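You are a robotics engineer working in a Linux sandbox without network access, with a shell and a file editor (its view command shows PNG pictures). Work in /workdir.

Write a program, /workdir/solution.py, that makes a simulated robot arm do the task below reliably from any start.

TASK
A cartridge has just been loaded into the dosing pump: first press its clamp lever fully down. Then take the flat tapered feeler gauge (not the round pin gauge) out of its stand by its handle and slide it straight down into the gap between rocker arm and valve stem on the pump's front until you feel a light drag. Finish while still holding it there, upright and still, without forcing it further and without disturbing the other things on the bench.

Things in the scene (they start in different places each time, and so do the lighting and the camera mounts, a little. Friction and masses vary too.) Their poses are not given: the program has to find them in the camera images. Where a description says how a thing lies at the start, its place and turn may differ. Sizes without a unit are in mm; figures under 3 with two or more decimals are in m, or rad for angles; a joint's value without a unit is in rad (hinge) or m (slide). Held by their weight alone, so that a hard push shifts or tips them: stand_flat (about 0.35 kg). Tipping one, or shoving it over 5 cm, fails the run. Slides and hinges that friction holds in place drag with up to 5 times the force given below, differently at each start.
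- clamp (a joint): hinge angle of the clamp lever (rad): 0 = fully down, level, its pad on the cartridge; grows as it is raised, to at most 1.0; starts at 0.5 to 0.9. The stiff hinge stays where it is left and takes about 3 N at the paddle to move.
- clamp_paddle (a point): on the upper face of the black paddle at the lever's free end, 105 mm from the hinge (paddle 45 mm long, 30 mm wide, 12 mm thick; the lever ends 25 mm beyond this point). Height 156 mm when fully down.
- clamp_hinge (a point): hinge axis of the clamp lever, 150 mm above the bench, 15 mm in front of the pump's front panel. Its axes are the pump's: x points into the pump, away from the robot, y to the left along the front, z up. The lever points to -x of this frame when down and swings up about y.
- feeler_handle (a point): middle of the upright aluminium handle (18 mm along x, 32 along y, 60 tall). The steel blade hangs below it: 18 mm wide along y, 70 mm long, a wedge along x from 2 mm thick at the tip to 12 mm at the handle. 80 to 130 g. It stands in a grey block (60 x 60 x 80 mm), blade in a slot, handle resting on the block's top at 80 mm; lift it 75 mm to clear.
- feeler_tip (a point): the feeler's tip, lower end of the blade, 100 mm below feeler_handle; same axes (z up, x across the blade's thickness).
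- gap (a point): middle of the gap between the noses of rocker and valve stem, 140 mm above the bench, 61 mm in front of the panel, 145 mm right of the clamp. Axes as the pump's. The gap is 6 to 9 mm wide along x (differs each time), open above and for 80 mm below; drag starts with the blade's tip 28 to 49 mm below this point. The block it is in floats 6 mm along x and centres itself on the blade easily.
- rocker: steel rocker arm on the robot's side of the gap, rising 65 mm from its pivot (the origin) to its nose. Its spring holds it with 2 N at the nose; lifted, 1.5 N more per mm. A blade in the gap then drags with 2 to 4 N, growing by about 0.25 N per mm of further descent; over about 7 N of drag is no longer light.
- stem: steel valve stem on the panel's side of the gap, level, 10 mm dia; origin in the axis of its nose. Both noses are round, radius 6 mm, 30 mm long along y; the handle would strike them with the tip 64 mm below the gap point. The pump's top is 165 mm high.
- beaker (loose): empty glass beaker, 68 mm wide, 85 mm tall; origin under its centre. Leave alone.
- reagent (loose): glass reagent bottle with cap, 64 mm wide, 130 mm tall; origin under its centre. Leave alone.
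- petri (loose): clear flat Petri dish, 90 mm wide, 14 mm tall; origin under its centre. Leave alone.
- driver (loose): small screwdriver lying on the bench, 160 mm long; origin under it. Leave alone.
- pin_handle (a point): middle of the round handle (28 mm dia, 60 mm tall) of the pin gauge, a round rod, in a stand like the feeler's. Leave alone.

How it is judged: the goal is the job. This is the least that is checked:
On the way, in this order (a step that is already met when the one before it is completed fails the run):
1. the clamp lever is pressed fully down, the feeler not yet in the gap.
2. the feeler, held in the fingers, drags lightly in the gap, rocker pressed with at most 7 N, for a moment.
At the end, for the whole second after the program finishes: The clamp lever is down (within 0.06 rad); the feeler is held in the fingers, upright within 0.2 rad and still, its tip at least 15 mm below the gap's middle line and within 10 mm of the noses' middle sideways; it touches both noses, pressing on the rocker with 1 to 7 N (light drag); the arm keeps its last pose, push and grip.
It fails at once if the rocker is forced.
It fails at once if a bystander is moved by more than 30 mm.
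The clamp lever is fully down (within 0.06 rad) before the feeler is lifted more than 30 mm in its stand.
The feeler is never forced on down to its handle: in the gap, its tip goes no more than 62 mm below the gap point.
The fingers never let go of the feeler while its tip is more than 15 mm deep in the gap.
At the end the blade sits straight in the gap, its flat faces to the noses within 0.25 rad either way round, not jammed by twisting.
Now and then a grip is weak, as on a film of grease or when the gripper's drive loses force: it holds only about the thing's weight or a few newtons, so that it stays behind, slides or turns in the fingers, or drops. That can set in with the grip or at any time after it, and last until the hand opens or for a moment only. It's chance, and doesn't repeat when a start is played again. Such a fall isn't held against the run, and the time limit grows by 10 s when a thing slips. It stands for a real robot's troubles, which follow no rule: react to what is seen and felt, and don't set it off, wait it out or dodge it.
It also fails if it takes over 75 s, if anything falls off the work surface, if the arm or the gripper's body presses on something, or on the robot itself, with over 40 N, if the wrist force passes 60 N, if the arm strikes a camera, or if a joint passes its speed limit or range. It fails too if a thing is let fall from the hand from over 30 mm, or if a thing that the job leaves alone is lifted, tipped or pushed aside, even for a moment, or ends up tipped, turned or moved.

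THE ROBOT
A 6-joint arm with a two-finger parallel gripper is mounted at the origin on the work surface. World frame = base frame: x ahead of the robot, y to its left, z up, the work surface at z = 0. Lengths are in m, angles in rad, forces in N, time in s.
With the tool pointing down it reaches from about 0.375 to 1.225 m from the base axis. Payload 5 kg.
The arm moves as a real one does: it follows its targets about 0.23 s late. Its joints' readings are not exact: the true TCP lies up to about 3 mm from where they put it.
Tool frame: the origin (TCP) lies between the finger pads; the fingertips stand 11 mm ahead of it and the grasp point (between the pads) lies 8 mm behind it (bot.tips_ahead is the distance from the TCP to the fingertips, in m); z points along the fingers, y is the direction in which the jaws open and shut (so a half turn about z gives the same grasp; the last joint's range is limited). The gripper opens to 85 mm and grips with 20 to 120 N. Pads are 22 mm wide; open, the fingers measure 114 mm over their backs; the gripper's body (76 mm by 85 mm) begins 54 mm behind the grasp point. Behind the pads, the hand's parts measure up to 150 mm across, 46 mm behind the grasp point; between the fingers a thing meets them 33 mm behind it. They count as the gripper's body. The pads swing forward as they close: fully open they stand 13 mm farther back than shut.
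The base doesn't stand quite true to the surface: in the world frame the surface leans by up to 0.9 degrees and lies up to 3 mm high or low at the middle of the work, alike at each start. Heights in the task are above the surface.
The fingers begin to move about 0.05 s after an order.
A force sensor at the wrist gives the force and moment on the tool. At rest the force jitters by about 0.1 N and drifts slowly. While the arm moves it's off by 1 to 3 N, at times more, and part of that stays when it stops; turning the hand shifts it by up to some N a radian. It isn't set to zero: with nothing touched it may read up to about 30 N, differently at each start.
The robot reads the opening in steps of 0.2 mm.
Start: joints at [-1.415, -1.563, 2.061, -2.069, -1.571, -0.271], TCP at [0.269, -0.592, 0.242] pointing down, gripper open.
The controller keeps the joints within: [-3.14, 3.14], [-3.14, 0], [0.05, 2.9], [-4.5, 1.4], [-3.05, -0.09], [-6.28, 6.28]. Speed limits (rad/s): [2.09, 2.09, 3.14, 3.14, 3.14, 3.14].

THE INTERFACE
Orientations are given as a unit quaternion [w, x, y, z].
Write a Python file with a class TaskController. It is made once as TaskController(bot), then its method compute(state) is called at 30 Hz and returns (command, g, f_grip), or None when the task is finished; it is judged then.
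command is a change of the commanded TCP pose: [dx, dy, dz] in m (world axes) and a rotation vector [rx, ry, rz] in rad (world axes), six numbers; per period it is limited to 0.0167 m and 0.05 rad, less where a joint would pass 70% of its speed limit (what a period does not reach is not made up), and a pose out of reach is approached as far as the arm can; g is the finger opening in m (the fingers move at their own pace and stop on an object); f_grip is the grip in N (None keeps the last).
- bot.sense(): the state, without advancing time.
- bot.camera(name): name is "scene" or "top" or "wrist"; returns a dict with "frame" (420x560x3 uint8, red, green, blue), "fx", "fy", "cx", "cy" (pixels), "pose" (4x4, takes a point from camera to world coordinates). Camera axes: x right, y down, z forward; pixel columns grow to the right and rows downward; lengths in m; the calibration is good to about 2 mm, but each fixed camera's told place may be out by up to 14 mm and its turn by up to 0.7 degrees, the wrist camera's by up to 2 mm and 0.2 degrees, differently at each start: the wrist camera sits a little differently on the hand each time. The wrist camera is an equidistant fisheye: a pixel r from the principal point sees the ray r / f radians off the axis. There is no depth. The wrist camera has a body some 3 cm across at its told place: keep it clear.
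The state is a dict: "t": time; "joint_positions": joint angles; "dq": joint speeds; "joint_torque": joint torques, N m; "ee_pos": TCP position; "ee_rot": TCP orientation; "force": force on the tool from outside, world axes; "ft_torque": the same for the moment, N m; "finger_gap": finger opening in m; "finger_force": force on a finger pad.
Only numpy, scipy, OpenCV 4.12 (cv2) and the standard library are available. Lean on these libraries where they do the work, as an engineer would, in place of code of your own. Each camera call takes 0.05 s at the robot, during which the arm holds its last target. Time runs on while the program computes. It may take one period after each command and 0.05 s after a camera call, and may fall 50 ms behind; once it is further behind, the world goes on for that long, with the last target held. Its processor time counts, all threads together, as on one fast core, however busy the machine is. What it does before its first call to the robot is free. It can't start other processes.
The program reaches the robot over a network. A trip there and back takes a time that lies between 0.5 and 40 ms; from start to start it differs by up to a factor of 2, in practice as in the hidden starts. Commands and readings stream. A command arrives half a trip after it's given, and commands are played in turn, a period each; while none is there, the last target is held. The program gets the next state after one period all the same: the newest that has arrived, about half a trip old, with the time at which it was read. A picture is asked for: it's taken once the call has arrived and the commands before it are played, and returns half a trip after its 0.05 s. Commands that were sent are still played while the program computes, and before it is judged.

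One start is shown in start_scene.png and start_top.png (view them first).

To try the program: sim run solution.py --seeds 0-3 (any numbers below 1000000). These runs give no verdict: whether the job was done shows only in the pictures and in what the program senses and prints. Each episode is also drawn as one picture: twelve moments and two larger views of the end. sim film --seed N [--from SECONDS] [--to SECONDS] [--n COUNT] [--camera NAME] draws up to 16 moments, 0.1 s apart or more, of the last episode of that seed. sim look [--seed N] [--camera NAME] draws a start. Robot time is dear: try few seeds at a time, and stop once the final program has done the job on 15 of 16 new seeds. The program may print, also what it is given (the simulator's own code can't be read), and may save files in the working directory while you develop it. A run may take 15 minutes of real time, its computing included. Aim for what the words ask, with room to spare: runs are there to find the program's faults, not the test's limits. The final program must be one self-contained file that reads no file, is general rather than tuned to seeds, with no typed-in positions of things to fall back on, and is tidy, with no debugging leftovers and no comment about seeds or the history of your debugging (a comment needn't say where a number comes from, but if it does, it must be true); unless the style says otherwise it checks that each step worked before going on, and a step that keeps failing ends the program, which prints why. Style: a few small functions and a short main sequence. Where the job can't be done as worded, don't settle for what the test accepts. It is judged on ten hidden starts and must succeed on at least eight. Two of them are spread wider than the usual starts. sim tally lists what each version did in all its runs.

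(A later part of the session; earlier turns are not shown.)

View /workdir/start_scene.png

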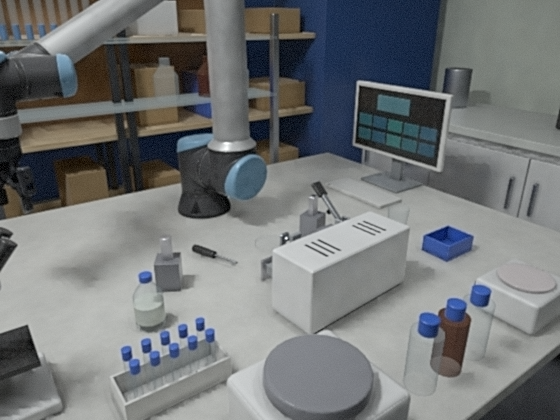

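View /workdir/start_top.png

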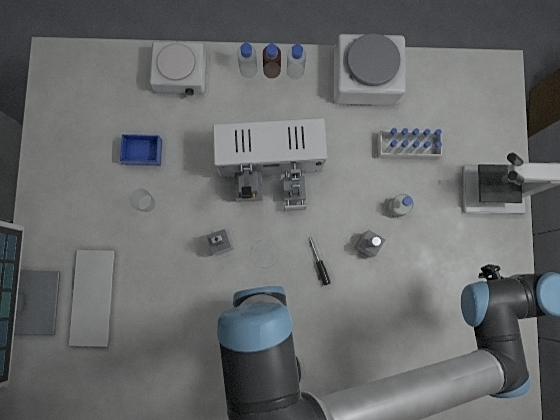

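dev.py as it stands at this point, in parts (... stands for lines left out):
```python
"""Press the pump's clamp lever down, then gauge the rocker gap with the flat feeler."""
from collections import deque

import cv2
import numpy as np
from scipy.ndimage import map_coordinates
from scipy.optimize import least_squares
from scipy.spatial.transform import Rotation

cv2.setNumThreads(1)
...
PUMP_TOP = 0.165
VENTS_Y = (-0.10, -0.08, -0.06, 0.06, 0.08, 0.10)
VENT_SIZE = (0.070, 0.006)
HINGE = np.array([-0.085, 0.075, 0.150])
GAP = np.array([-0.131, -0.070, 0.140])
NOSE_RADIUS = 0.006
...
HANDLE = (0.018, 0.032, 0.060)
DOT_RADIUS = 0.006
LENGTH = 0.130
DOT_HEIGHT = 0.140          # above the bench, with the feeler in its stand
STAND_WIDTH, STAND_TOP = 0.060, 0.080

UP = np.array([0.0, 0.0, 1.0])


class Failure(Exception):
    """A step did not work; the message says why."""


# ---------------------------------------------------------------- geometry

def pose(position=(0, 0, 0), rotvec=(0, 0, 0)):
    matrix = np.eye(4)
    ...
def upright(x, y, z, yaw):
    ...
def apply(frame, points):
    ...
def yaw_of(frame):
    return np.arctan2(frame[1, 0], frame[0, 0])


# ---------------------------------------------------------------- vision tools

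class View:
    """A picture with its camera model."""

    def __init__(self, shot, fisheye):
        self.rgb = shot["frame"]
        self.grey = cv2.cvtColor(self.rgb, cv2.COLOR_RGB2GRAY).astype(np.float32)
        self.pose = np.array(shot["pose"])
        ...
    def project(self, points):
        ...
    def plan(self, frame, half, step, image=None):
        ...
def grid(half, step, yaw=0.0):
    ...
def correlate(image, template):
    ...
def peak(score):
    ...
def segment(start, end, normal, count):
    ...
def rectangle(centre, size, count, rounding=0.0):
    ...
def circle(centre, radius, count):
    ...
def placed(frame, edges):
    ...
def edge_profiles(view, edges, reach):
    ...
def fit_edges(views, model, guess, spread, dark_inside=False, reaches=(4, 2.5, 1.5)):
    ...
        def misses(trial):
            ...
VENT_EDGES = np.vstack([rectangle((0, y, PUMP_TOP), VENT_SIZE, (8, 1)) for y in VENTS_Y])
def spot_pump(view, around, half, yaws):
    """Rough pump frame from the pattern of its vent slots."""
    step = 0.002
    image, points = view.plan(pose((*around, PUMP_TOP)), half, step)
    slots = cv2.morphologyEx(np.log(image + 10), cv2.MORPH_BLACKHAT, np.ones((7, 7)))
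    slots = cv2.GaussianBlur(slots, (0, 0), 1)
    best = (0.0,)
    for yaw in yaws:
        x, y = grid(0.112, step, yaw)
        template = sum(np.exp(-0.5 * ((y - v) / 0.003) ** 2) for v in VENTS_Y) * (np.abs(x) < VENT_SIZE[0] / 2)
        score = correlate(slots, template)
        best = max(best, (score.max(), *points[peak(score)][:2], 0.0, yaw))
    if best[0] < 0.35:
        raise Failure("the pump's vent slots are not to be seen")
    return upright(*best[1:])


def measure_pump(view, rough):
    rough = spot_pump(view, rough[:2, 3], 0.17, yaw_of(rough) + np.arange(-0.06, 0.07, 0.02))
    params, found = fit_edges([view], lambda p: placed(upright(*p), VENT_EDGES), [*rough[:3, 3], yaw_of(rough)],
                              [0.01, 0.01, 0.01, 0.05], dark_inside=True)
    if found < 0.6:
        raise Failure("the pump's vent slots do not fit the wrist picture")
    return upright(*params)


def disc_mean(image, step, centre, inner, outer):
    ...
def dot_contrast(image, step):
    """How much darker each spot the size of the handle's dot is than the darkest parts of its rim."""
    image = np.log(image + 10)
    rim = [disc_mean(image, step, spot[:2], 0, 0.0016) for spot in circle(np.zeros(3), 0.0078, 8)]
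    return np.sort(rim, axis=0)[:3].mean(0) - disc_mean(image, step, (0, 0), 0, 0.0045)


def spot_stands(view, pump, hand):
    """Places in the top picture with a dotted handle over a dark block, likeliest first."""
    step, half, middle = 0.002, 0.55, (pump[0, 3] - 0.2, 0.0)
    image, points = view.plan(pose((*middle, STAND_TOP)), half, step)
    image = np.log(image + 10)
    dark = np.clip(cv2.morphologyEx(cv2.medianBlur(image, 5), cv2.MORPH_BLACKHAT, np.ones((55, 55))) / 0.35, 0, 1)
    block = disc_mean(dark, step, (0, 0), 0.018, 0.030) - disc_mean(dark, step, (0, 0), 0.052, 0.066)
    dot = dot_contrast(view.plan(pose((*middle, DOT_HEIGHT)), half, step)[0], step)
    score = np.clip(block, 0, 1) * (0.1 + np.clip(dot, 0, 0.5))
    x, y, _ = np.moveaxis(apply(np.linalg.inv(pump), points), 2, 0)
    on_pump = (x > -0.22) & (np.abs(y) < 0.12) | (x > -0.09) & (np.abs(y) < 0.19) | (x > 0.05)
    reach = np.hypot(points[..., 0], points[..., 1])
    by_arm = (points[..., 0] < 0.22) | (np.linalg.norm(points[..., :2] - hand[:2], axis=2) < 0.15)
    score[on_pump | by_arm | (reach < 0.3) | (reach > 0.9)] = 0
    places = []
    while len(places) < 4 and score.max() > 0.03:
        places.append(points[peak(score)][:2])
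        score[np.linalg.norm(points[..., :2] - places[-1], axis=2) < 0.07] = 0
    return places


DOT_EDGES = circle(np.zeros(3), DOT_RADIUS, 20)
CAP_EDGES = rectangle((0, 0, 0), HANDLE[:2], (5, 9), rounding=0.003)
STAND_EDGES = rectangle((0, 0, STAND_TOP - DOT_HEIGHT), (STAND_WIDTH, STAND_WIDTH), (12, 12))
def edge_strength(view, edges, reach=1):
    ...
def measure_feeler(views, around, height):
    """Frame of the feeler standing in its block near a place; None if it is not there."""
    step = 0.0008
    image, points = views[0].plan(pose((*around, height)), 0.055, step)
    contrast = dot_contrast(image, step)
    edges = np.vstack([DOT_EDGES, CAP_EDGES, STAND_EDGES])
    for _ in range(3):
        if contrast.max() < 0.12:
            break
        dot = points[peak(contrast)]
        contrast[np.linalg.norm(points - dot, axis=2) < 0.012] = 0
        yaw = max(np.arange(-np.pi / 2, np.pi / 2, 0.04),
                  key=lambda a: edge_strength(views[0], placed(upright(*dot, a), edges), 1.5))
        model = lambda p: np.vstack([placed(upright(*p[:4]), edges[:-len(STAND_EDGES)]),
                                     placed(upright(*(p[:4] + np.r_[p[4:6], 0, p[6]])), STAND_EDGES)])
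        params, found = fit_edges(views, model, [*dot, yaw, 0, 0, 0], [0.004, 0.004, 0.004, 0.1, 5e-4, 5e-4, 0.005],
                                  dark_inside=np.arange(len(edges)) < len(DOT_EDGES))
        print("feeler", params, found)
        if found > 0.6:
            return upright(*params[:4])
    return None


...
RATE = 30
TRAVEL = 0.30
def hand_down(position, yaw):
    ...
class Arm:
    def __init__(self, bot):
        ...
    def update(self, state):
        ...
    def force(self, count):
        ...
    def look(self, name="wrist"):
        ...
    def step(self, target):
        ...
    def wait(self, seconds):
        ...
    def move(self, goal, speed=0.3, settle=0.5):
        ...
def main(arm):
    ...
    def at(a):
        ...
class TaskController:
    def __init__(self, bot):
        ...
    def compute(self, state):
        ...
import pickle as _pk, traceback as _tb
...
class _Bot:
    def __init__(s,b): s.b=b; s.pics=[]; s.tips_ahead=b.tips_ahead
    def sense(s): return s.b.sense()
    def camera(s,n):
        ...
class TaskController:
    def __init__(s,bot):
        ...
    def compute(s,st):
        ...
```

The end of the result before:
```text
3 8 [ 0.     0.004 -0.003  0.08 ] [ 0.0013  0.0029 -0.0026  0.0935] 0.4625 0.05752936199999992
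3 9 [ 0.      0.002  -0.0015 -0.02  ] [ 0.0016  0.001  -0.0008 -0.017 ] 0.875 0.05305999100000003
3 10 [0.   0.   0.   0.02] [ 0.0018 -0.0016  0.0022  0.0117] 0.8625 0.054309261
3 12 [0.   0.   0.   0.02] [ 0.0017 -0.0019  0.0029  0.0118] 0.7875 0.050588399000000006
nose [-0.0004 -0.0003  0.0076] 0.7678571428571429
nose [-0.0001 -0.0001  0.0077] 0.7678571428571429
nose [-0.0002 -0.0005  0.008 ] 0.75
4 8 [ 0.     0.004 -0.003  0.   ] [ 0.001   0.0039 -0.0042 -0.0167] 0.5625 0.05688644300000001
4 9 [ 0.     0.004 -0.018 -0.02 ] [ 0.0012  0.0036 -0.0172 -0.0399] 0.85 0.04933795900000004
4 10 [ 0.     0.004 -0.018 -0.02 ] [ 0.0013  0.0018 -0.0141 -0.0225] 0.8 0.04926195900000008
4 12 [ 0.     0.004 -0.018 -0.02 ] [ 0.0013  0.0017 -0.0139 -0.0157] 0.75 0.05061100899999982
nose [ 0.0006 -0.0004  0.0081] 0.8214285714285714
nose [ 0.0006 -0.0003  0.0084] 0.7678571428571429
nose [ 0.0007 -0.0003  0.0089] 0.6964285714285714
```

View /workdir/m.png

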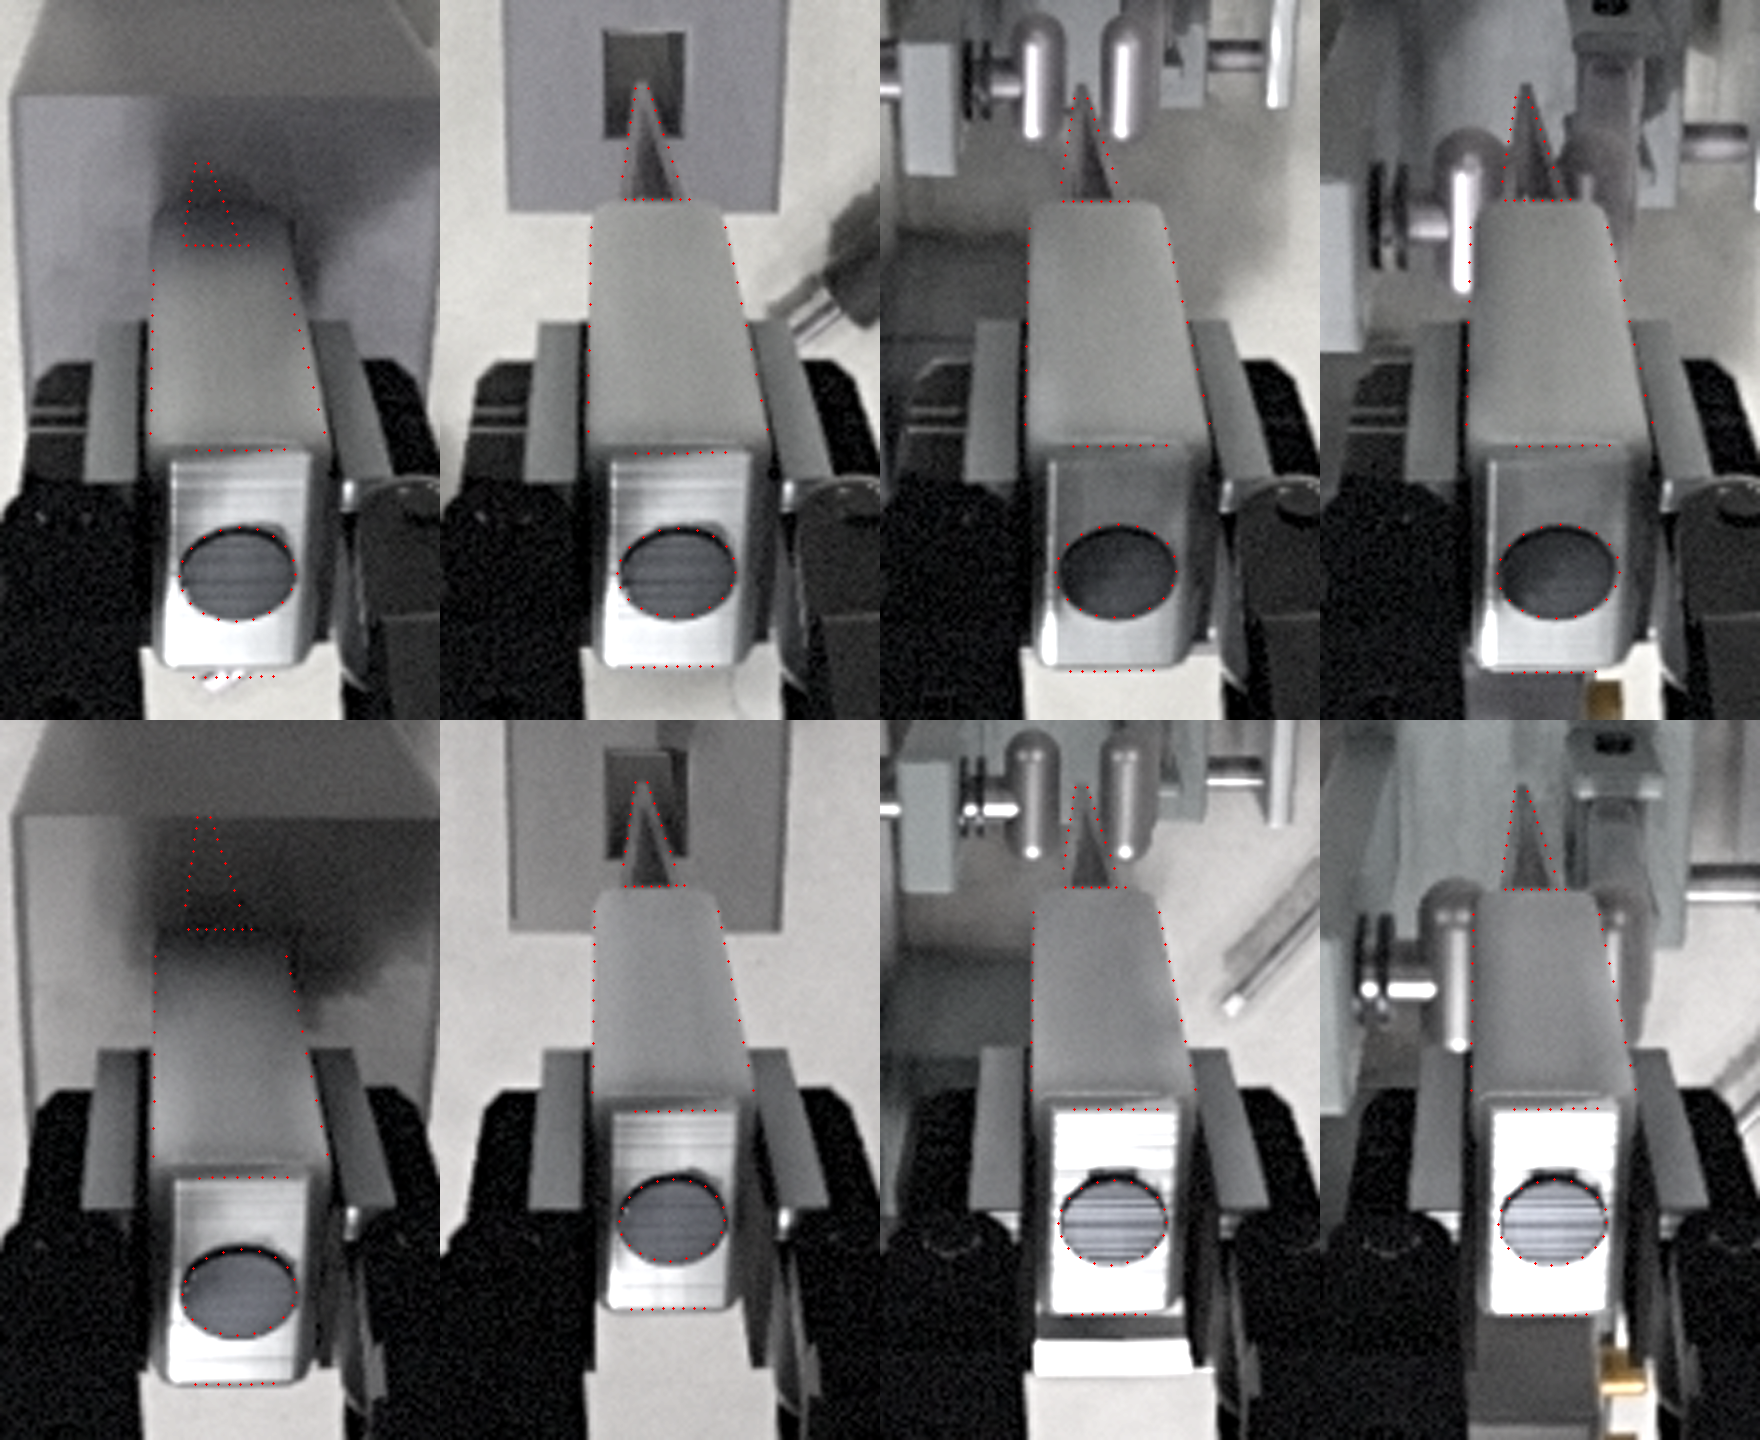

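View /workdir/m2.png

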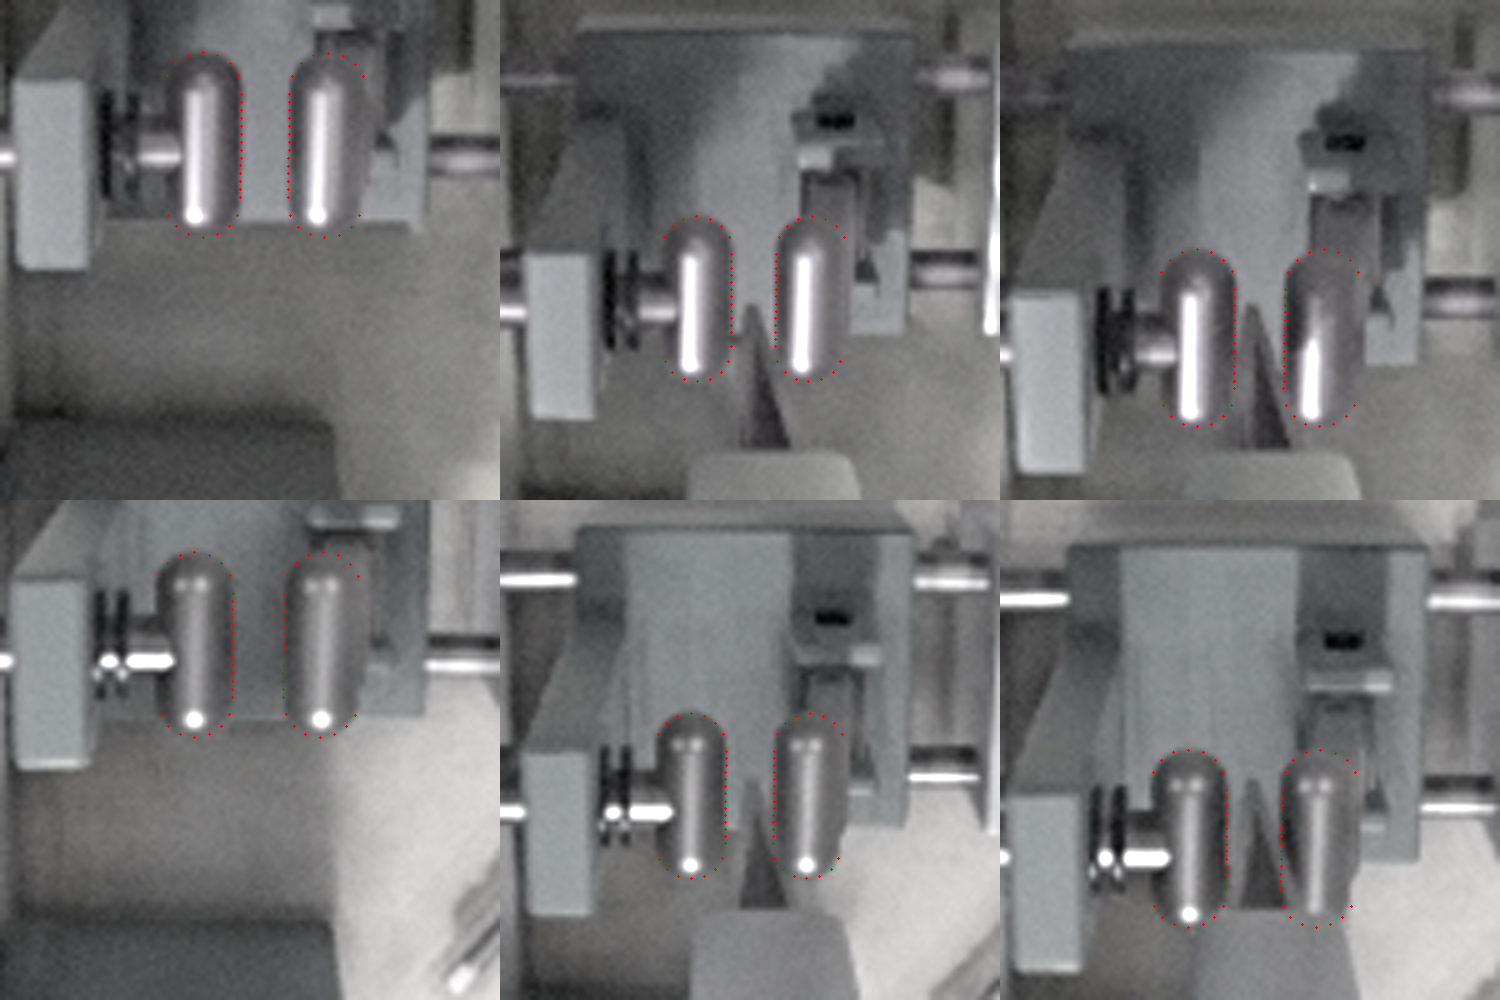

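```bash
cd /workdir; cat > solution.py <<'E'
"""Press the pump's clamp lever down, then gauge the rocker gap with the flat feeler.

Steps are generators that yield one robot command per control period; `main` strings them together.
"""
from collections import deque

import cv2
import numpy as np
from scipy.ndimage import map_coordinates
from scipy.optimize import least_squares
from scipy.spatial.transform import Rotation

cv2.setNumThreads(1)

# Pump frame: the pump's axes, origin on the bench below the middle of the six vent slots in its top.
PUMP_TOP = 0.165
VENTS_Y = (-0.10, -0.08, -0.06, 0.06, 0.08, 0.10)
VENT_SIZE = (0.070, 0.006)
HINGE = np.array([-0.085, 0.075, 0.150])
GAP = np.array([-0.131, -0.070, 0.140])
NOSE_RADIUS = 0.006

# Feeler frame: the feeler's axes, origin in the dark dot on top of its handle.
HANDLE = (0.018, 0.032, 0.060)
DOT_RADIUS = 0.006
LENGTH = 0.130
TIP = np.array([0.0, 0.0, -LENGTH])
TIP_THICKNESS, TAPER = 0.002, 10 / 70
DOT_HEIGHT = 0.140          # above the bench, with the feeler in its stand
STAND_WIDTH, STAND_TOP = 0.060, 0.080

RATE = 30
GRIP = 80.0
CARRY_HEIGHT = 0.200        # of the feeler's tip: clears the pump, the lever and the bottles
SENSOR_TO_TIP = 0.36        # lever arm of a side force on the blade about the wrist sensor
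LIGHT_DRAG, HEAVY_DRAG = 1.2, 6.0
MAX_DEPTH = 0.057


class Failure(Exception):
    """A step did not work; the message says why."""


class Slip(Failure):
    """The feeler is no longer held securely."""


# ---------------------------------------------------------------- geometry

def pose(position=(0, 0, 0), rotvec=(0, 0, 0)):
    matrix = np.eye(4)
    matrix[:3, :3] = cv2.Rodrigues(np.array(rotvec, float))[0]
    matrix[:3, 3] = position
    return matrix


def upright(x, y, z, yaw):
    return pose((x, y, z), (0, 0, yaw))


def apply(frame, points):
    return np.asarray(points) @ frame[:3, :3].T + frame[:3, 3]


def yaw_of(frame):
    return np.arctan2(frame[1, 0], frame[0, 0])


def raised(frame, height):
    return pose((0, 0, height)) @ frame


def difference(start, goal):
    """Shift and rotation vector, in world axes, from one frame to another."""
    return goal[:3, 3] - start[:3, 3], Rotation.from_matrix(goal[:3, :3] @ start[:3, :3].T).as_rotvec()


def hand_down(frame, point):
    """Tool pose at a point of an upright frame: fingers down, jaws along x, camera on the -y side."""
    return frame @ pose(point, (np.pi / np.sqrt(2), -np.pi / np.sqrt(2), 0))


def in_hand(offset):
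    """Feeler frame in the tool frame, given its shift (x, y, z) and its turn between the pads."""
    return hand_down(np.eye(4), (0, 0, -0.008)) @ pose(offset[:3], (offset[3], 0, 0)) @ pose((0, 0, 0.020))


def holding(feeler, offset):
    """Tool pose that puts the held feeler into a frame."""
    return feeler @ np.linalg.inv(in_hand(offset))


# ---------------------------------------------------------------- vision tools

class View:
    """A picture with its camera model."""

    def __init__(self, shot, fisheye):
        self.grey = cv2.cvtColor(shot["frame"], cv2.COLOR_RGB2GRAY).astype(np.float32)
        self.tone = np.log(self.grey + 10)
        self.pose = np.array(shot["pose"])
        self.focal = np.array([shot["fx"], shot["fy"]])
        self.centre = np.array([shot["cx"], shot["cy"]])
        self.fisheye = fisheye

    def project(self, points):
        local = (points - self.pose[:3, 3]) @ self.pose[:3, :3]
        side, depth = local[..., :2], local[..., 2:]
        if not self.fisheye:
            return side / depth * self.focal + self.centre
        radius = np.hypot(local[..., :1], local[..., 1:2]) + 1e-12
        return side / radius * np.arctan2(radius, depth) * self.focal + self.centre

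    def plan(self, around, height, half, step):
        """Log brightness rectified onto a level plane (rows: x, columns: y), and each cell's place."""
        x, y = grid(half, step)
        points = np.stack([x + around[0], y + around[1], np.full_like(x, height)], -1).astype(float)
        pixels = self.project(points).astype(np.float32)
        return cv2.remap(self.tone, pixels, None, cv2.INTER_LINEAR, borderMode=cv2.BORDER_REPLICATE), points


def grid(half, step, yaw=0.0):
    """Coordinates of the cells of a square grid, in axes turned by yaw."""
    ticks = np.arange(-round(half / step), round(half / step) + 1) * step
    x, y = np.meshgrid(ticks, ticks, indexing="ij")
    return x * np.cos(yaw) + y * np.sin(yaw), y * np.cos(yaw) - x * np.sin(yaw)


def peak(score):
    return np.unravel_index(np.argmax(score), score.shape)


def ring_mean(image, step, centre, inner, outer):
    """Mean of a plan over a ring placed relative to each cell."""
    x, y = grid(np.hypot(*centre) + outer, step)
    radius = np.hypot(x - centre[0], y - centre[1])
    mask = (radius >= inner) & (radius <= outer)
    return cv2.filter2D(image, -1, mask / mask.sum())


def segment(start, end, normal, count):
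    """Model edge: rows of a point and the outward direction across the edge."""
    share = (np.arange(count)[:, None] + 0.5) / count
    return np.hstack([np.add(start, share * np.subtract(end, start)), np.tile(normal, (count, 1))])


def rectangle(centre, size, count, rounding=0.0):
    a, b = size[0] / 2, size[1] / 2
    c, d = a - rounding, b - rounding
    sides = [segment((s * a, -d, 0), (s * a, d, 0), (s, 0, 0), count[1]) for s in (-1, 1)]
    sides += [segment((-c, s * b, 0), (c, s * b, 0), (0, s, 0), count[0]) for s in (-1, 1)]
    return np.vstack(sides) + np.r_[centre, 0, 0, 0]


def circle(centre, radius, count):
    angle = np.arange(count) * 2 * np.pi / count
    normal = np.column_stack([np.cos(angle), np.sin(angle), 0 * angle])
    return np.hstack([centre + radius * normal, normal])


def placed(frames, edges):
    """Model edges moved into a frame, or into each of a stack of frames."""
    turn = np.swapaxes(frames[..., :3, :3], -1, -2)
    return np.concatenate([edges[:, :3] @ turn + frames[..., None, :3, 3], edges[:, 3:] @ turn], -1)


def project_edges(view, edges):
    pixels = view.project(edges[..., :3])
    normals = view.project(edges[..., :3] + 1e-4 * edges[..., 3:]) - pixels
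    return pixels, normals / np.linalg.norm(normals, axis=-1, keepdims=True)


def best_guess(view, edges, frame_of, guesses):
    """The guess whose frame lays the model's edges best on the picture's."""
    slope = np.dstack(np.gradient(cv2.GaussianBlur(view.tone, (0, 0), 1.2))[::-1])
    pixels, normals = project_edges(view, placed(np.array([frame_of(g) for g in guesses]), edges))
    across = (cv2.remap(slope, pixels.astype(np.float32), None, cv2.INTER_LINEAR) * normals).sum(2)
    return np.array(guesses[np.argmax(np.minimum(np.abs(across), 0.05).mean(1))])


def nearest_edges(view, edges, dark_inside, reach):
    """Strongest brightness step within reach pixels across each model edge: place, normal, weight."""
    pixels, normals = project_edges(view, edges)
    offsets = np.arange(-reach - 0.75, reach + 0.8, 0.25)
    along = normals[:, ::-1] * (1, -1)
    samples = (pixels[:, None, None] + offsets[:, None, None] * normals[:, None, None]
               + np.array([-1, 0, 1])[:, None] * along[:, None, None])
    values = map_coordinates(view.grey, [samples[..., 1], samples[..., 0]], order=1, mode="nearest")
    values = np.log(values.mean(2) + 10)
    slope = values[:, 6:] - values[:, :-6]
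    slope = np.where(np.reshape(dark_inside, (-1, 1)), slope, np.abs(slope))
    return pixels + offsets[3 + slope.argmax(1), None] * normals, normals, np.clip(slope.max(1) / 0.12, 0, 1)


def fit_edges(views, model, guess, spread, dark_inside=False, reaches=(4, 2.5, 1.5)):
    """Fit the parameters of an edge model to pictures; also gives the share of its edges found."""
    guess = params = np.array(guess, float)
    for reach in reaches:
        seen = [nearest_edges(view, model(params), dark_inside, reach) for view in views]
        weight = np.concatenate([s[2] for s in seen])

        def misses(trial):
            points = model(trial)[:, :3]
            return np.concatenate([((v.project(points) - s[0]) * s[1]).sum(1) for v, s in zip(views, seen)])

        params = least_squares(lambda p: np.r_[weight * misses(p), 0.5 * (p - guess) / spread], params,
                               x_scale=spread, loss="soft_l1", f_scale=0.4, max_nfev=8).x
    return params, np.mean((np.abs(misses(params)) < 0.9) & (weight > 0.4))


# ---------------------------------------------------------------- finding things

VENT_EDGES = np.vstack([rectangle((0, y, PUMP_TOP), VENT_SIZE, (8, 1)) for y in VENTS_Y])
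DOT_EDGES = circle(np.zeros(3), DOT_RADIUS, 20)
TOP_EDGES = np.vstack([DOT_EDGES, rectangle((0, 0, -0.001), (0.017, 0.030), (5, 9), rounding=0.003)])
STAND_EDGES = rectangle((0, 0, STAND_TOP - DOT_HEIGHT), (STAND_WIDTH, STAND_WIDTH), (12, 12))
HELD_EDGES = np.vstack([
    DOT_EDGES,
    *[segment((-0.005, s * 0.0145, -0.001), (0.005, s * 0.0145, -0.001), (0, s, 0), 8) for s in (-1, 1)],
    segment((-0.005, -0.016, -0.059), (0.005, -0.016, -0.059), (0, 0, -1), 8),
    *[segment((s * 0.009, -0.014, -0.003), (s * 0.009, -0.014, -0.057), (s, 0, 0), 10) for s in (-1, 1)],
    *[segment((s * 0.0045, -0.009, -0.081), (s * 0.001, -0.009, -LENGTH), (s, 0, 0), 8) for s in (-1, 1)],
])


def spot_pump(view, around, half, yaws):
    """Rough pump frame from the pattern of its vent slots."""
    step = 0.002
    image, points = view.plan(around, PUMP_TOP, half, step)
    slots = cv2.GaussianBlur(cv2.morphologyEx(image, cv2.MORPH_BLACKHAT, np.ones((7, 7))), (0, 0), 1)
    best = (0.0,)
    for yaw in yaws:
        x, y = grid(0.112, step, yaw)
        template = sum(np.exp(-0.5 * ((y - v) / 0.003) ** 2) for v in VENTS_Y) * (np.abs(x) < VENT_SIZE[0] / 2)
        score = np.pad(cv2.matchTemplate(slots, template.astype(np.float32), cv2.TM_CCOEFF_NORMED), len(x) // 2)
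        best = max(best, (score.max(), *points[peak(score)][:2], 0.0, yaw))
    if best[0] < 0.35:
        raise Failure("the pump's vent slots are not to be seen")
    return upright(*best[1:])


def measure_pump(view, rough):
    rough = spot_pump(view, rough[:2, 3], 0.17, yaw_of(rough) + np.arange(-0.08, 0.09, 0.02))
    params, found = fit_edges([view], lambda p: placed(upright(*p), VENT_EDGES), [*rough[:3, 3], yaw_of(rough)],
                              [0.01, 0.01, 0.01, 0.05], dark_inside=True)
    print("DBG pump", params, found)
    if found < 0.6:
        raise Failure("the pump's vent slots do not fit the wrist picture")
    return upright(*params)


def dot_contrast(image, step):
    """How much darker each spot the size of the handle's dot is than the darkest parts of its rim."""
    rim = [ring_mean(image, step, spot[:2], 0, 0.0016) for spot in circle(np.zeros(3), 0.0078, 8)]
    return np.sort(rim, axis=0)[:3].mean(0) - ring_mean(image, step, (0, 0), 0, 0.0045)


def off_limits(points, pump, hand):
    """Cells of a top view that show the pump or the parked arm, or that are out of reach."""
    x, y, _ = np.moveaxis(apply(np.linalg.inv(pump), points), 2, 0)
    on_pump = (x > -0.22) & (np.abs(y) < 0.12) | (x > -0.09) & (np.abs(y) < 0.19) | (x > 0.05)
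    by_arm = (points[..., 0] < 0.22) | (np.linalg.norm(points[..., :2] - hand[:2, 3], axis=2) < 0.15)
    reach = np.hypot(points[..., 0], points[..., 1])
    return on_pump | by_arm | (reach < 0.3) | (reach > 0.9)


def best_places(score, points, least):
    """Up to four well separated peaks of a score, best first."""
    places = []
    while len(places) < 4 and score.max() > least:
        places.append(points[peak(score)])
        score = score * (np.linalg.norm(points - places[-1], axis=2) > 0.07)
    return places


def spot_stands(view, pump, hand):
    """Places in the top picture with a dotted handle over a dark block, likeliest first."""
    step, half, middle = 0.002, 0.55, apply(pump, GAP)
    image, _ = view.plan(middle, STAND_TOP, half, step)
    dark = np.clip(cv2.morphologyEx(cv2.medianBlur(image, 5), cv2.MORPH_BLACKHAT, np.ones((55, 55))) / 0.35, 0, 1)
    block = ring_mean(dark, step, (0, 0), 0.018, 0.030) - ring_mean(dark, step, (0, 0), 0.052, 0.066)
    image, points = view.plan(middle, DOT_HEIGHT, half, step)
    score = np.clip(block, 0, 1) * (0.1 + np.clip(dot_contrast(image, step), 0, 0.5))
    return best_places(score * ~off_limits(points, pump, hand), points, 0.03)


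def measure_standing(views, around):
    """Frame of the feeler standing in its block near a place; None if it is not there."""
    def model(p):
        block = upright(*(p[:4] + np.r_[p[4:6], 0, p[6]]))
        return np.vstack([placed(upright(*p[:4]), TOP_EDGES), placed(block, STAND_EDGES)])

    step = 0.0008
    image, points = views[0].plan(around, around[2], 0.055, step)
    contrast = dot_contrast(image, step)
    edges = model(np.zeros(7))
    for _ in range(3):
        dot = points[peak(contrast)]
        contrast[np.linalg.norm(points - dot, axis=2) < 0.012] = -1
        guess = best_guess(views[0], edges, lambda p: upright(*p),
                           [(*dot, yaw) for yaw in np.arange(-np.pi / 2, np.pi / 2, 0.03)])
        params, found = fit_edges(views, model, [*guess, 0, 0, 0], [0.004, 0.004, 0.004, 0.1, 0.001, 0.001, 0.01],
                                  dark_inside=np.arange(len(edges)) < len(DOT_EDGES))
        rim = nearest_edges(views[0], placed(upright(*params[:4]), DOT_EDGES), True, 1)[2].mean()
        print("DBG standing", params, found, rim)
        if found > 0.55 and rim > 0.7:
            return upright(*params[:4])
    return None


def measure_held(view, tool, last):
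    """Offset of the feeler in (or just below) the fingers; None if it is not there."""
    def fit(guess):
        return fit_edges([view], lambda p: placed(tool @ in_hand(p), HELD_EDGES), guess, [0.002, 2e-4, 0.005, 0.02],
                         dark_inside=np.arange(len(HELD_EDGES)) < len(DOT_EDGES), reaches=(3, 2, 1.5))

    offset, found = fit(last)
    if found < 0.72:
        guesses = [(last[0], y, z, turn) for y in (-0.004, 0, 0.004) for z in np.arange(-0.070, 0.008, 0.0015)
                   for turn in np.arange(-0.3, 0.31, 0.02)]
        offset, found = max((offset, found), fit(best_guess(view, HELD_EDGES, lambda p: tool @ in_hand(p), guesses)),
                            key=lambda result: result[1])
        print("DBG searched")
    print("DBG held", offset, found)
    return offset if found > 0.5 else None


def nose_edges(params):
    """Outline of the two noses in the gap's frame, given the gap's x, y and width."""
    x, y, width = params
    edges = []
    for side in (-1, 1):
        inner = x + side * width / 2
        ends = circle(np.array([inner + side * NOSE_RADIUS, y, 0]), NOSE_RADIUS, 16)
        ends = ends[np.abs(ends[:, 4]) > 0.1]
        ends[:, 1] += 0.009 * np.sign(ends[:, 4])
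        edges += [ends, segment((inner, y - 0.009, 0), (inner, y + 0.009, 0), (-side, 0, 0), 14)]
    return np.vstack(edges)


def measure_gap(view, pump):
    """Frame of the gap, and the depth of the tip at which the blade should begin to drag."""
    nominal = pump @ pose(GAP)
    fits = [fit_edges([view], lambda p: placed(nominal, nose_edges(p)), [x, 0, 0.0075], [0.003, 0.002, 0.003],
                      dark_inside=True, reaches=(2.5, 1.2)) for x in (0, -0.002, 0.002, -0.004, 0.004)]
    (x, y, width), found = max(fits, key=lambda result: result[1])
    print("DBG gap", np.array([x, y, width]), found, (width - TIP_THICKNESS) / TAPER)
    if found < 0.4:
        raise Failure("the noses of rocker and valve stem are not to be seen")
    return nominal @ pose((x, y, 0)), (np.clip(width, 0.006, 0.009) - TIP_THICKNESS) / TAPER


# ---------------------------------------------------------------- the arm

class Arm:
    """Keeps the commanded pose and the latest readings, and makes smooth moves."""

    def __init__(self, bot):
        self.bot = bot
        self.wrenches = deque(maxlen=RATE)
        self.update(bot.sense())
        self.start = self.target = self.tool
        self.opening = 0.085

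    def update(self, state):
        self.state = state
        self.wrenches.append(np.r_[state["force"], state["ft_torque"]])
        self.tool = pose(state["ee_pos"], Rotation.from_quat(state["ee_rot"], scalar_first=True).as_rotvec())

    def wrench(self, count=1):
        """Force and moment at the wrist: median of the last readings."""
        return np.median(list(self.wrenches)[-count:], axis=0)

    def look(self, name="wrist"):
        return View(self.bot.camera(name), name == "wrist")

    def step(self, target):
        command = np.concatenate(difference(self.target, target))
        self.target = target
        return command, self.opening, GRIP

    def wait(self, seconds):
        for _ in range(round(seconds * RATE)):
            yield self.step(self.target)

    def move(self, goal, speed=0.3, settle=0.5):
        start, zero = self.target, self.wrench(3)
        shift, turn = difference(start, goal)
        count = int(RATE * 1.5 * max(np.linalg.norm(shift) / speed, np.linalg.norm(turn) / 1.0, 0.25))
        for u in np.arange(1, count + 1) / count:
            u = u * u * (3 - 2 * u)
            target = pose(rotvec=u * turn) @ start
            target[:3, 3] = start[:3, 3] + u * shift
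            yield self.step(target)
        yield from self.wait(settle)

    def rise_to(self, height):
        if self.target[2, 3] < height - 0.002:
            yield from self.move(raised(self.target, height - self.target[2, 3]), settle=0)

    def travel(self, goal, height, speed=0.3):
        """Up to a safe height, across, and down to the goal."""
        yield from self.rise_to(height)
        if goal[2, 3] < height - 0.002:
            yield from self.move(raised(goal, height - goal[2, 3]), speed, settle=0)
        yield from self.move(goal, speed)


# ---------------------------------------------------------------- the steps

def find_pump(arm, top):
    rough = spot_pump(top, (0.72, 0.0), 0.45, np.arange(-0.8, 0.81, 0.05))
    yield from arm.travel(hand_down(rough, (-0.02, 0.045, 0.31)), 0.31)
    return measure_pump(arm.look(), rough)


def press_clamp(arm, pump):
    """Sweep the shut fingertips along the paddle's arc until the lever meets its stop."""
    def on_paddle(angle):
        edge = HINGE + apply(pose(rotvec=(0, angle, 0)), (-0.112, 0, 0.006))
        return hand_down(pump, edge + (0.007, 0, arm.bot.tips_ahead))

    for _ in range(2):
        arm.opening, angle = 0.0, 1.06
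        yield from arm.travel(on_paddle(angle), 0.30)
        zero = arm.wrench(6)
        limit = 30.0
        while angle > -0.07 and (arm.wrench() - zero)[2] < limit:
            if angle > 0.03:
                limit = 30.0 if angle > 0.05 else (arm.wrench(6) - zero)[2] + 5
            angle -= np.clip(3 * (angle - 0.04), 0.035, 0.45) / RATE
            yield arm.step(on_paddle(angle))
        height = arm.tool[2, 3] - on_paddle(0)[2, 3]
        print("DBG press", angle, height, limit, arm.state["t"])
        yield arm.step(raised(arm.target, 0.003))
        yield from arm.rise_to(0.225)
        if angle > -0.07 and height < 0.003:
            return
    raise Failure("the clamp lever did not come down onto its stop")


def find_feeler(arm, places):
    """Look straight down on each place; gives the feeler's frame, with the open hand above it."""
    arm.opening = 0.05
    for place in places:
        yield from arm.travel(hand_down(pose(place), (0, 0.07, 0.085)), 0.225)
        first = arm.look()
        feeler = measure_standing([first], place)
        if feeler is not None:
            yield from arm.move(hand_down(feeler, (0, 0, 0.04)))
            return measure_standing([first, arm.look()], feeler[:3, 3])
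    return None


def check_grip(arm, last):
    """Offset of the feeler in the fingers; raises Slip if it is gone or hangs by its top."""
    offset = measure_held(arm.look(), arm.tool, last) if arm.state["finger_gap"] > 0.012 else None
    if offset is None or offset[2] < -0.025:
        raise Slip("the feeler has slid out of the grip")
    return offset


def moved(before, after):
    return abs(after[2] - before[2]) > 0.003 or abs(after[3] - before[3]) > 0.03


def is_weak(arm):
    return arm.state["finger_force"] < GRIP / 3


def take_out(arm, feeler):
    """Grasp the standing feeler and lift it, checking the grip before the blade comes free."""
    offset = np.zeros(4)
    yield from arm.move(holding(feeler, offset), 0.12, settle=0.4)
    arm.opening = 0.0
    yield from arm.wait(0.6)
    if abs(arm.state["finger_gap"] - HANDLE[0]) > 0.004:
        raise Slip("the fingers did not close on the handle's flat sides")
    yield from arm.move(raised(arm.target, 0.05), 0.12, settle=0.4)
    offset = check_grip(arm, offset)
    if is_weak(arm) or abs(offset[2]) > 0.006 or abs(offset[3]) > 0.08:
        raise Slip("the grip is too weak to lift the feeler")
    return offset


def aim(arm, pump, offset):
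    """Carry the feeler over the gap; gives the gap's frame, the expected drag depth and the offset."""
    goal = pump @ pose(GAP - TIP + (0, 0, 0.05))
    height = holding(pose(-TIP), offset)[2, 3] + CARRY_HEIGHT
    yield from arm.travel(holding(goal, offset), height, 0.25)
    offset = check_grip(arm, offset)
    gap, onset = measure_gap(arm.look(), pump)
    for _ in range(2):
        if is_weak(arm):
            break
        yield from arm.move(holding(gap @ pose(-TIP + (0, 0, 0.012)), offset), 0.1, settle=0.4)
        before, offset = offset, check_grip(arm, offset)
        if not moved(before, offset):
            return gap, onset, offset
    raise Slip("the grip on the feeler is weak")


def tip_depth(tool, gap, offset):
    return gap[2, 3] - apply(tool @ in_hand(offset), TIP)[2]


def side_force(wrench, gap):
    """Force across the blade, from the wrist moment, which is far less noisy than the wrist force."""
    return -wrench[3:] @ gap[:3, 1] / SENSOR_TO_TIP


def drag_of(wrench, gap):
    """Upward force on the blade, less the friction that comes from leaning on one nose only."""
    return wrench[2] - 0.4 * abs(side_force(wrench, gap))


def descend(arm, gap, offset, zero, wanted):
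    """Slide down, yielding to side forces, until the drag is as wanted; gives the updated zero."""
    free = [zero[2]]
    while tip_depth(arm.target, gap, offset) < MAX_DEPTH:
        if drag_of(arm.wrench(12) - zero, gap) > wanted or (arm.wrench(2) - zero)[2] > 4:
            break
        side = side_force(arm.wrench(2) - zero, gap)
        if tip_depth(arm.tool, gap, offset) < 0.018 and abs(side) < 0.3:
            free.append(arm.wrench()[2])
            zero = np.r_[zero[:2], np.median(free[-60:]) if len(free) > 20 else zero[2], zero[3:]]
        give = 0.0004 * (side - np.clip(side, -0.1, 0.1))
        yield arm.step(pose((give * gap[:3, 0] - 0.008 * gap[:3, 2]) / RATE) @ arm.target)
    yield from arm.wait(0.6)
    return zero


def gauge(arm, gap, onset, offset):
    """Slide the blade in until it drags lightly; tells whether it ended up sitting as it should."""
    zero, wanted = arm.wrench(8), LIGHT_DRAG
    for _ in range(3):
        zero = yield from descend(arm, gap, offset, zero, wanted)
        drag = drag_of(arm.wrench(8) - zero, gap)
        offset = check_grip(arm, offset)
        depth = tip_depth(arm.tool, gap, offset)
        feeler = np.linalg.inv(gap) @ arm.tool @ in_hand(offset)
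        print(f"Drag {drag:.1f} N with the tip {depth * 1000:.0f} mm deep (expected from {onset * 1000:.0f} mm).")
        print("DBG side", side_force(arm.wrench(8) - zero, gap), apply(feeler, TIP), arm.state["t"])
        if drag > HEAVY_DRAG or feeler[2, 2] < np.cos(0.15) or abs(apply(feeler, TIP)[1]) > 0.007:
            break
        if drag > 0.7 and depth > (0.022 if drag > 2.5 else onset - 0.005):
            return True, offset
        wanted = max(LIGHT_DRAG, drag + 0.8)
    return False, offset


def put_back(arm, home, held):
    """Lower the feeler into its stand, feeling for the slot, and let go of it there."""
    seat = home @ np.linalg.inv(held)
    if np.linalg.norm(difference(seat, arm.target)[0][:2]) > 0.01:
        yield from arm.travel(raised(seat, 0.082), seat[2, 3] + CARRY_HEIGHT - DOT_HEIGHT + LENGTH, 0.25)
        for shift in (0, 0.003, -0.003, 0.006, -0.006):
            seat = home @ pose((0, shift, 0)) @ np.linalg.inv(held)
            yield from arm.move(raised(seat, 0.079), 0.05, settle=0.3)
            zero = arm.wrench(4)
            while arm.target[2, 3] > seat[2, 3] + 0.058 and (arm.wrench() - zero)[2] < 3:
                yield arm.step(raised(arm.target, -0.012 / RATE))
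            if (arm.wrench() - zero)[2] < 3:
                break
            yield from arm.move(raised(seat, 0.079), 0.05, settle=0)
        else:
            raise Failure("the feeler does not go back into its stand")
    yield from arm.move(raised(seat, 0.006), 0.06, settle=0.3)
    arm.opening = 0.055
    yield from arm.wait(0.5)
    yield from arm.move(arm.target @ pose((0, 0, -0.06)), 0.2, settle=0)


def recover(arm, pump, home):
    """After a slip, get the feeler standing again; gives its frame, with the open hand above it."""
    offset = measure_held(arm.look(), arm.tool, np.zeros(4))
    if offset is not None and arm.state["finger_gap"] > 0.012:
        yield from put_back(arm, home, in_hand(offset))
    elif offset is not None:
        feeler = arm.tool @ in_hand(offset)
        arm.opening = 0.05
        yield from arm.wait(0.5)
        return feeler
    feeler = yield from find_feeler(arm, [home[:3, 3]])
    if feeler is None:
        raise Failure("the feeler is lost")
    return feeler


def main(arm):
    top = arm.look("top")
    pump = yield from find_pump(arm, top)
    yield from press_clamp(arm, pump)
    home = feeler = yield from find_feeler(arm, spot_stands(top, pump, arm.start))
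    if home is None:
        raise Failure("the flat feeler gauge is not to be seen in any stand")
    for _ in range(4):
        try:
            offset = yield from take_out(arm, feeler)
            for _ in range(3):
                gap, onset, offset = yield from aim(arm, pump, offset)
                seated, offset = yield from gauge(arm, gap, onset, offset)
                if seated:
                    print("Done: holding the feeler in the gap.")
                    return
            raise Failure("the blade does not come to a light drag in the gap")
        except Slip as slip:
            print(f"Gripping afresh: {slip}.")
            feeler = yield from recover(arm, pump, home)
    raise Failure("the feeler keeps slipping")


class TaskController:
    def __init__(self, bot):
        self.arm = Arm(bot)
        self.job = main(self.arm)

    def compute(self, state):
        self.arm.update(state)
        try:
            return next(self.job, None)
        except Failure as failure:
            print(f"Stopped: {failure}.")
            return None
E
cat solution.py dbg.py > dev.py; sim run dev.py --seeds 1-4
```

```text
seed 1: ran (31.29 s, 1.3 s of it while the program computed)
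  peaks (forces smoothed over 0.04 s; joint_speed as a share of its limit): {'wrist_N': 21.34, 'joint_speed': 0.28}
  printed:
    DBG pump [ 0.7262  0.0697 -0.003   0.1719] 0.9907407407407407
    DBG press -0.011064863517955615 3.6391452290979176e-05 12.384760499862132 11.0917
    DBG standing [ 0.4566  0.2216  0.1363 -0.3283 -0.0007 -0.0006 -0.0002] 0.71875 1.0
    DBG standing [ 0.4573  0.2218  0.136  -0.3344 -0.001  -0.001   0.0042] 0.7291666666666666 1.0
    DBG searched
    DBG held [ 0.0027  0.0014 -0.001  -0.0405] 0.7875
    DBG searched
    DBG held [ 0.003  -0.0008  0.0014 -0.0044] 0.725
    DBG gap [-0.0006 -0.0001  0.0073] 0.9107142857142857 0.03705475834970631
    DBG searched
    DBG held [ 0.0031 -0.0015  0.0027  0.0045] 0.7375
    DBG searched
    DBG held [ 0.003  -0.001   0.0018 -0.0008] 0.65
    Drag 1.7 N with the tip 40 mm deep (expected from 37 mm).
    DBG side 0.10669044847814148 [ 0.0001  0.0002 -0.04  ] 29.625
    Done: holding the feeler in the gap.
    saved 7
seed 2: ran (31.6 s, 0.52 s of it while the program computed)
  peaks (forces smoothed over 0.04 s; joint_speed as a share of its limit): {'wrist_N': 15.05, 'joint_speed': 0.31}
  printed:
    DBG pump [ 0.6386 -0.1308 -0.0013 -0.1742] 0.9629629629629629
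    DBG press -0.009898196851288949 0.00011162275481882422 7.696756780863957 10.2167
    DBG standing [ 0.4395  0.2165  0.1358  0.0478 -0.0003 -0.0004 -0.0035] 0.7604166666666666 1.0
    DBG standing [ 0.4401  0.217   0.1371  0.0511 -0.0006 -0.0009 -0.0055] 0.7083333333333334 1.0
    DBG searched
    DBG held [ 0.0012  0.0017 -0.0017 -0.0292] 0.7125
    DBG held [ 0.0013  0.0021 -0.0022 -0.0319] 0.725
    DBG gap [ 0.0003 -0.0005  0.0082] 0.9107142857142857 0.043728175456157335
    DBG held [ 0.0013  0.002  -0.002  -0.0292] 0.7625
    DBG held [ 0.0012  0.0019 -0.0019 -0.0257] 0.8125
    Drag 1.5 N with the tip 48 mm deep (expected from 44 mm).
    DBG side 0.07289364145336996 [-0.0001  0.0004 -0.0478] 30.225
    Done: holding the feeler in the gap.
    saved 8
seed 3: ran (30.44 s, 0.23 s of it while the program computed)
  peaks (forces smoothed over 0.04 s; joint_speed as a share of its limit): {'wrist_N': 22.01, 'joint_speed': 0.29}
  printed:
    DBG pump [ 0.7605  0.0607 -0.003   0.0238] 1.0
    DBG press -0.015731530184622283 -0.0005700411873915123 13.178518393332935 11.3333
    DBG standing [ 0.449  -0.2068  0.1397 -0.2742 -0.0006 -0.0008  0.0012] 0.75 1.0
    DBG standing [ 0.4491 -0.2067  0.1408 -0.2803 -0.0005 -0.001   0.0047] 0.6979166666666666 1.0
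    DBG held [ 0.0015  0.0001  0.0001 -0.0162] 0.8
    DBG held [ 0.0018 -0.0018  0.0027  0.013 ] 0.7375
    DBG gap [-0.0004 -0.0003  0.0075] 0.7321428571428571 0.03860983401091973
    DBG held [ 0.0018 -0.0022  0.0032  0.0159] 0.825
    DBG held [ 0.0017 -0.0022  0.0033  0.0153] 0.8625
    Drag 1.4 N with the tip 38 mm deep (expected from 39 mm).
    DBG side -1.6268103083158756 [-0.0003 -0.0001 -0.0383] 29.0667
    Done: holding the feeler in the gap.
    saved 5
seed 4: ran (29.4 s, 0.78 s of it while the program computed)
  peaks (forces smoothed over 0.04 s; joint_speed as a share of its limit): {'wrist_N': 18.73, 'joint_speed': 0.28}
  printed:
    DBG pump [ 0.6822  0.0994 -0.0051 -0.1736] 1.0
    DBG press 0.0017684698153777182 0.0014829239979376185 11.955627808234132 10.775
    DBG standing [ 0.4212  0.229   0.1354 -0.2841  0.0001 -0.0008  0.0078] 0.7395833333333334 1.0
    DBG standing [ 0.4217  0.2292  0.1349 -0.3362 -0.0003 -0.0012  0.0594] 0.8229166666666666 1.0
    DBG searched
    DBG held [ 0.0016 -0.0002 -0.005  -0.0183] 0.8
    DBG held [ 0.0017 -0.0001 -0.0051 -0.0183] 0.7375
    DBG gap [-0.0008 -0.0003  0.0073] 0.6071428571428571 0.03731659169042753
    DBG searched
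    DBG held [ 0.0016 -0.0001 -0.0054 -0.0146] 0.6
    DBG held [ 0.0017 -0.0014 -0.0036  0.0024] 0.9125
    Drag 1.4 N with the tip 38 mm deep (expected from 37 mm).
    DBG side -1.1345879194337896 [-0.0001  0.001  -0.0377] 28.025
    Done: holding the feeler in the gap.
    saved 6
seed 1 drawn, picture: /workdir/pics/film_9_1.png
seed 2 drawn, picture: /workdir/pics/film_9_2.png
seed 3 drawn, picture: /workdir/pics/film_9_3.png
seed 4 drawn, picture: /workdir/pics/film_9_4.png
4 run
```

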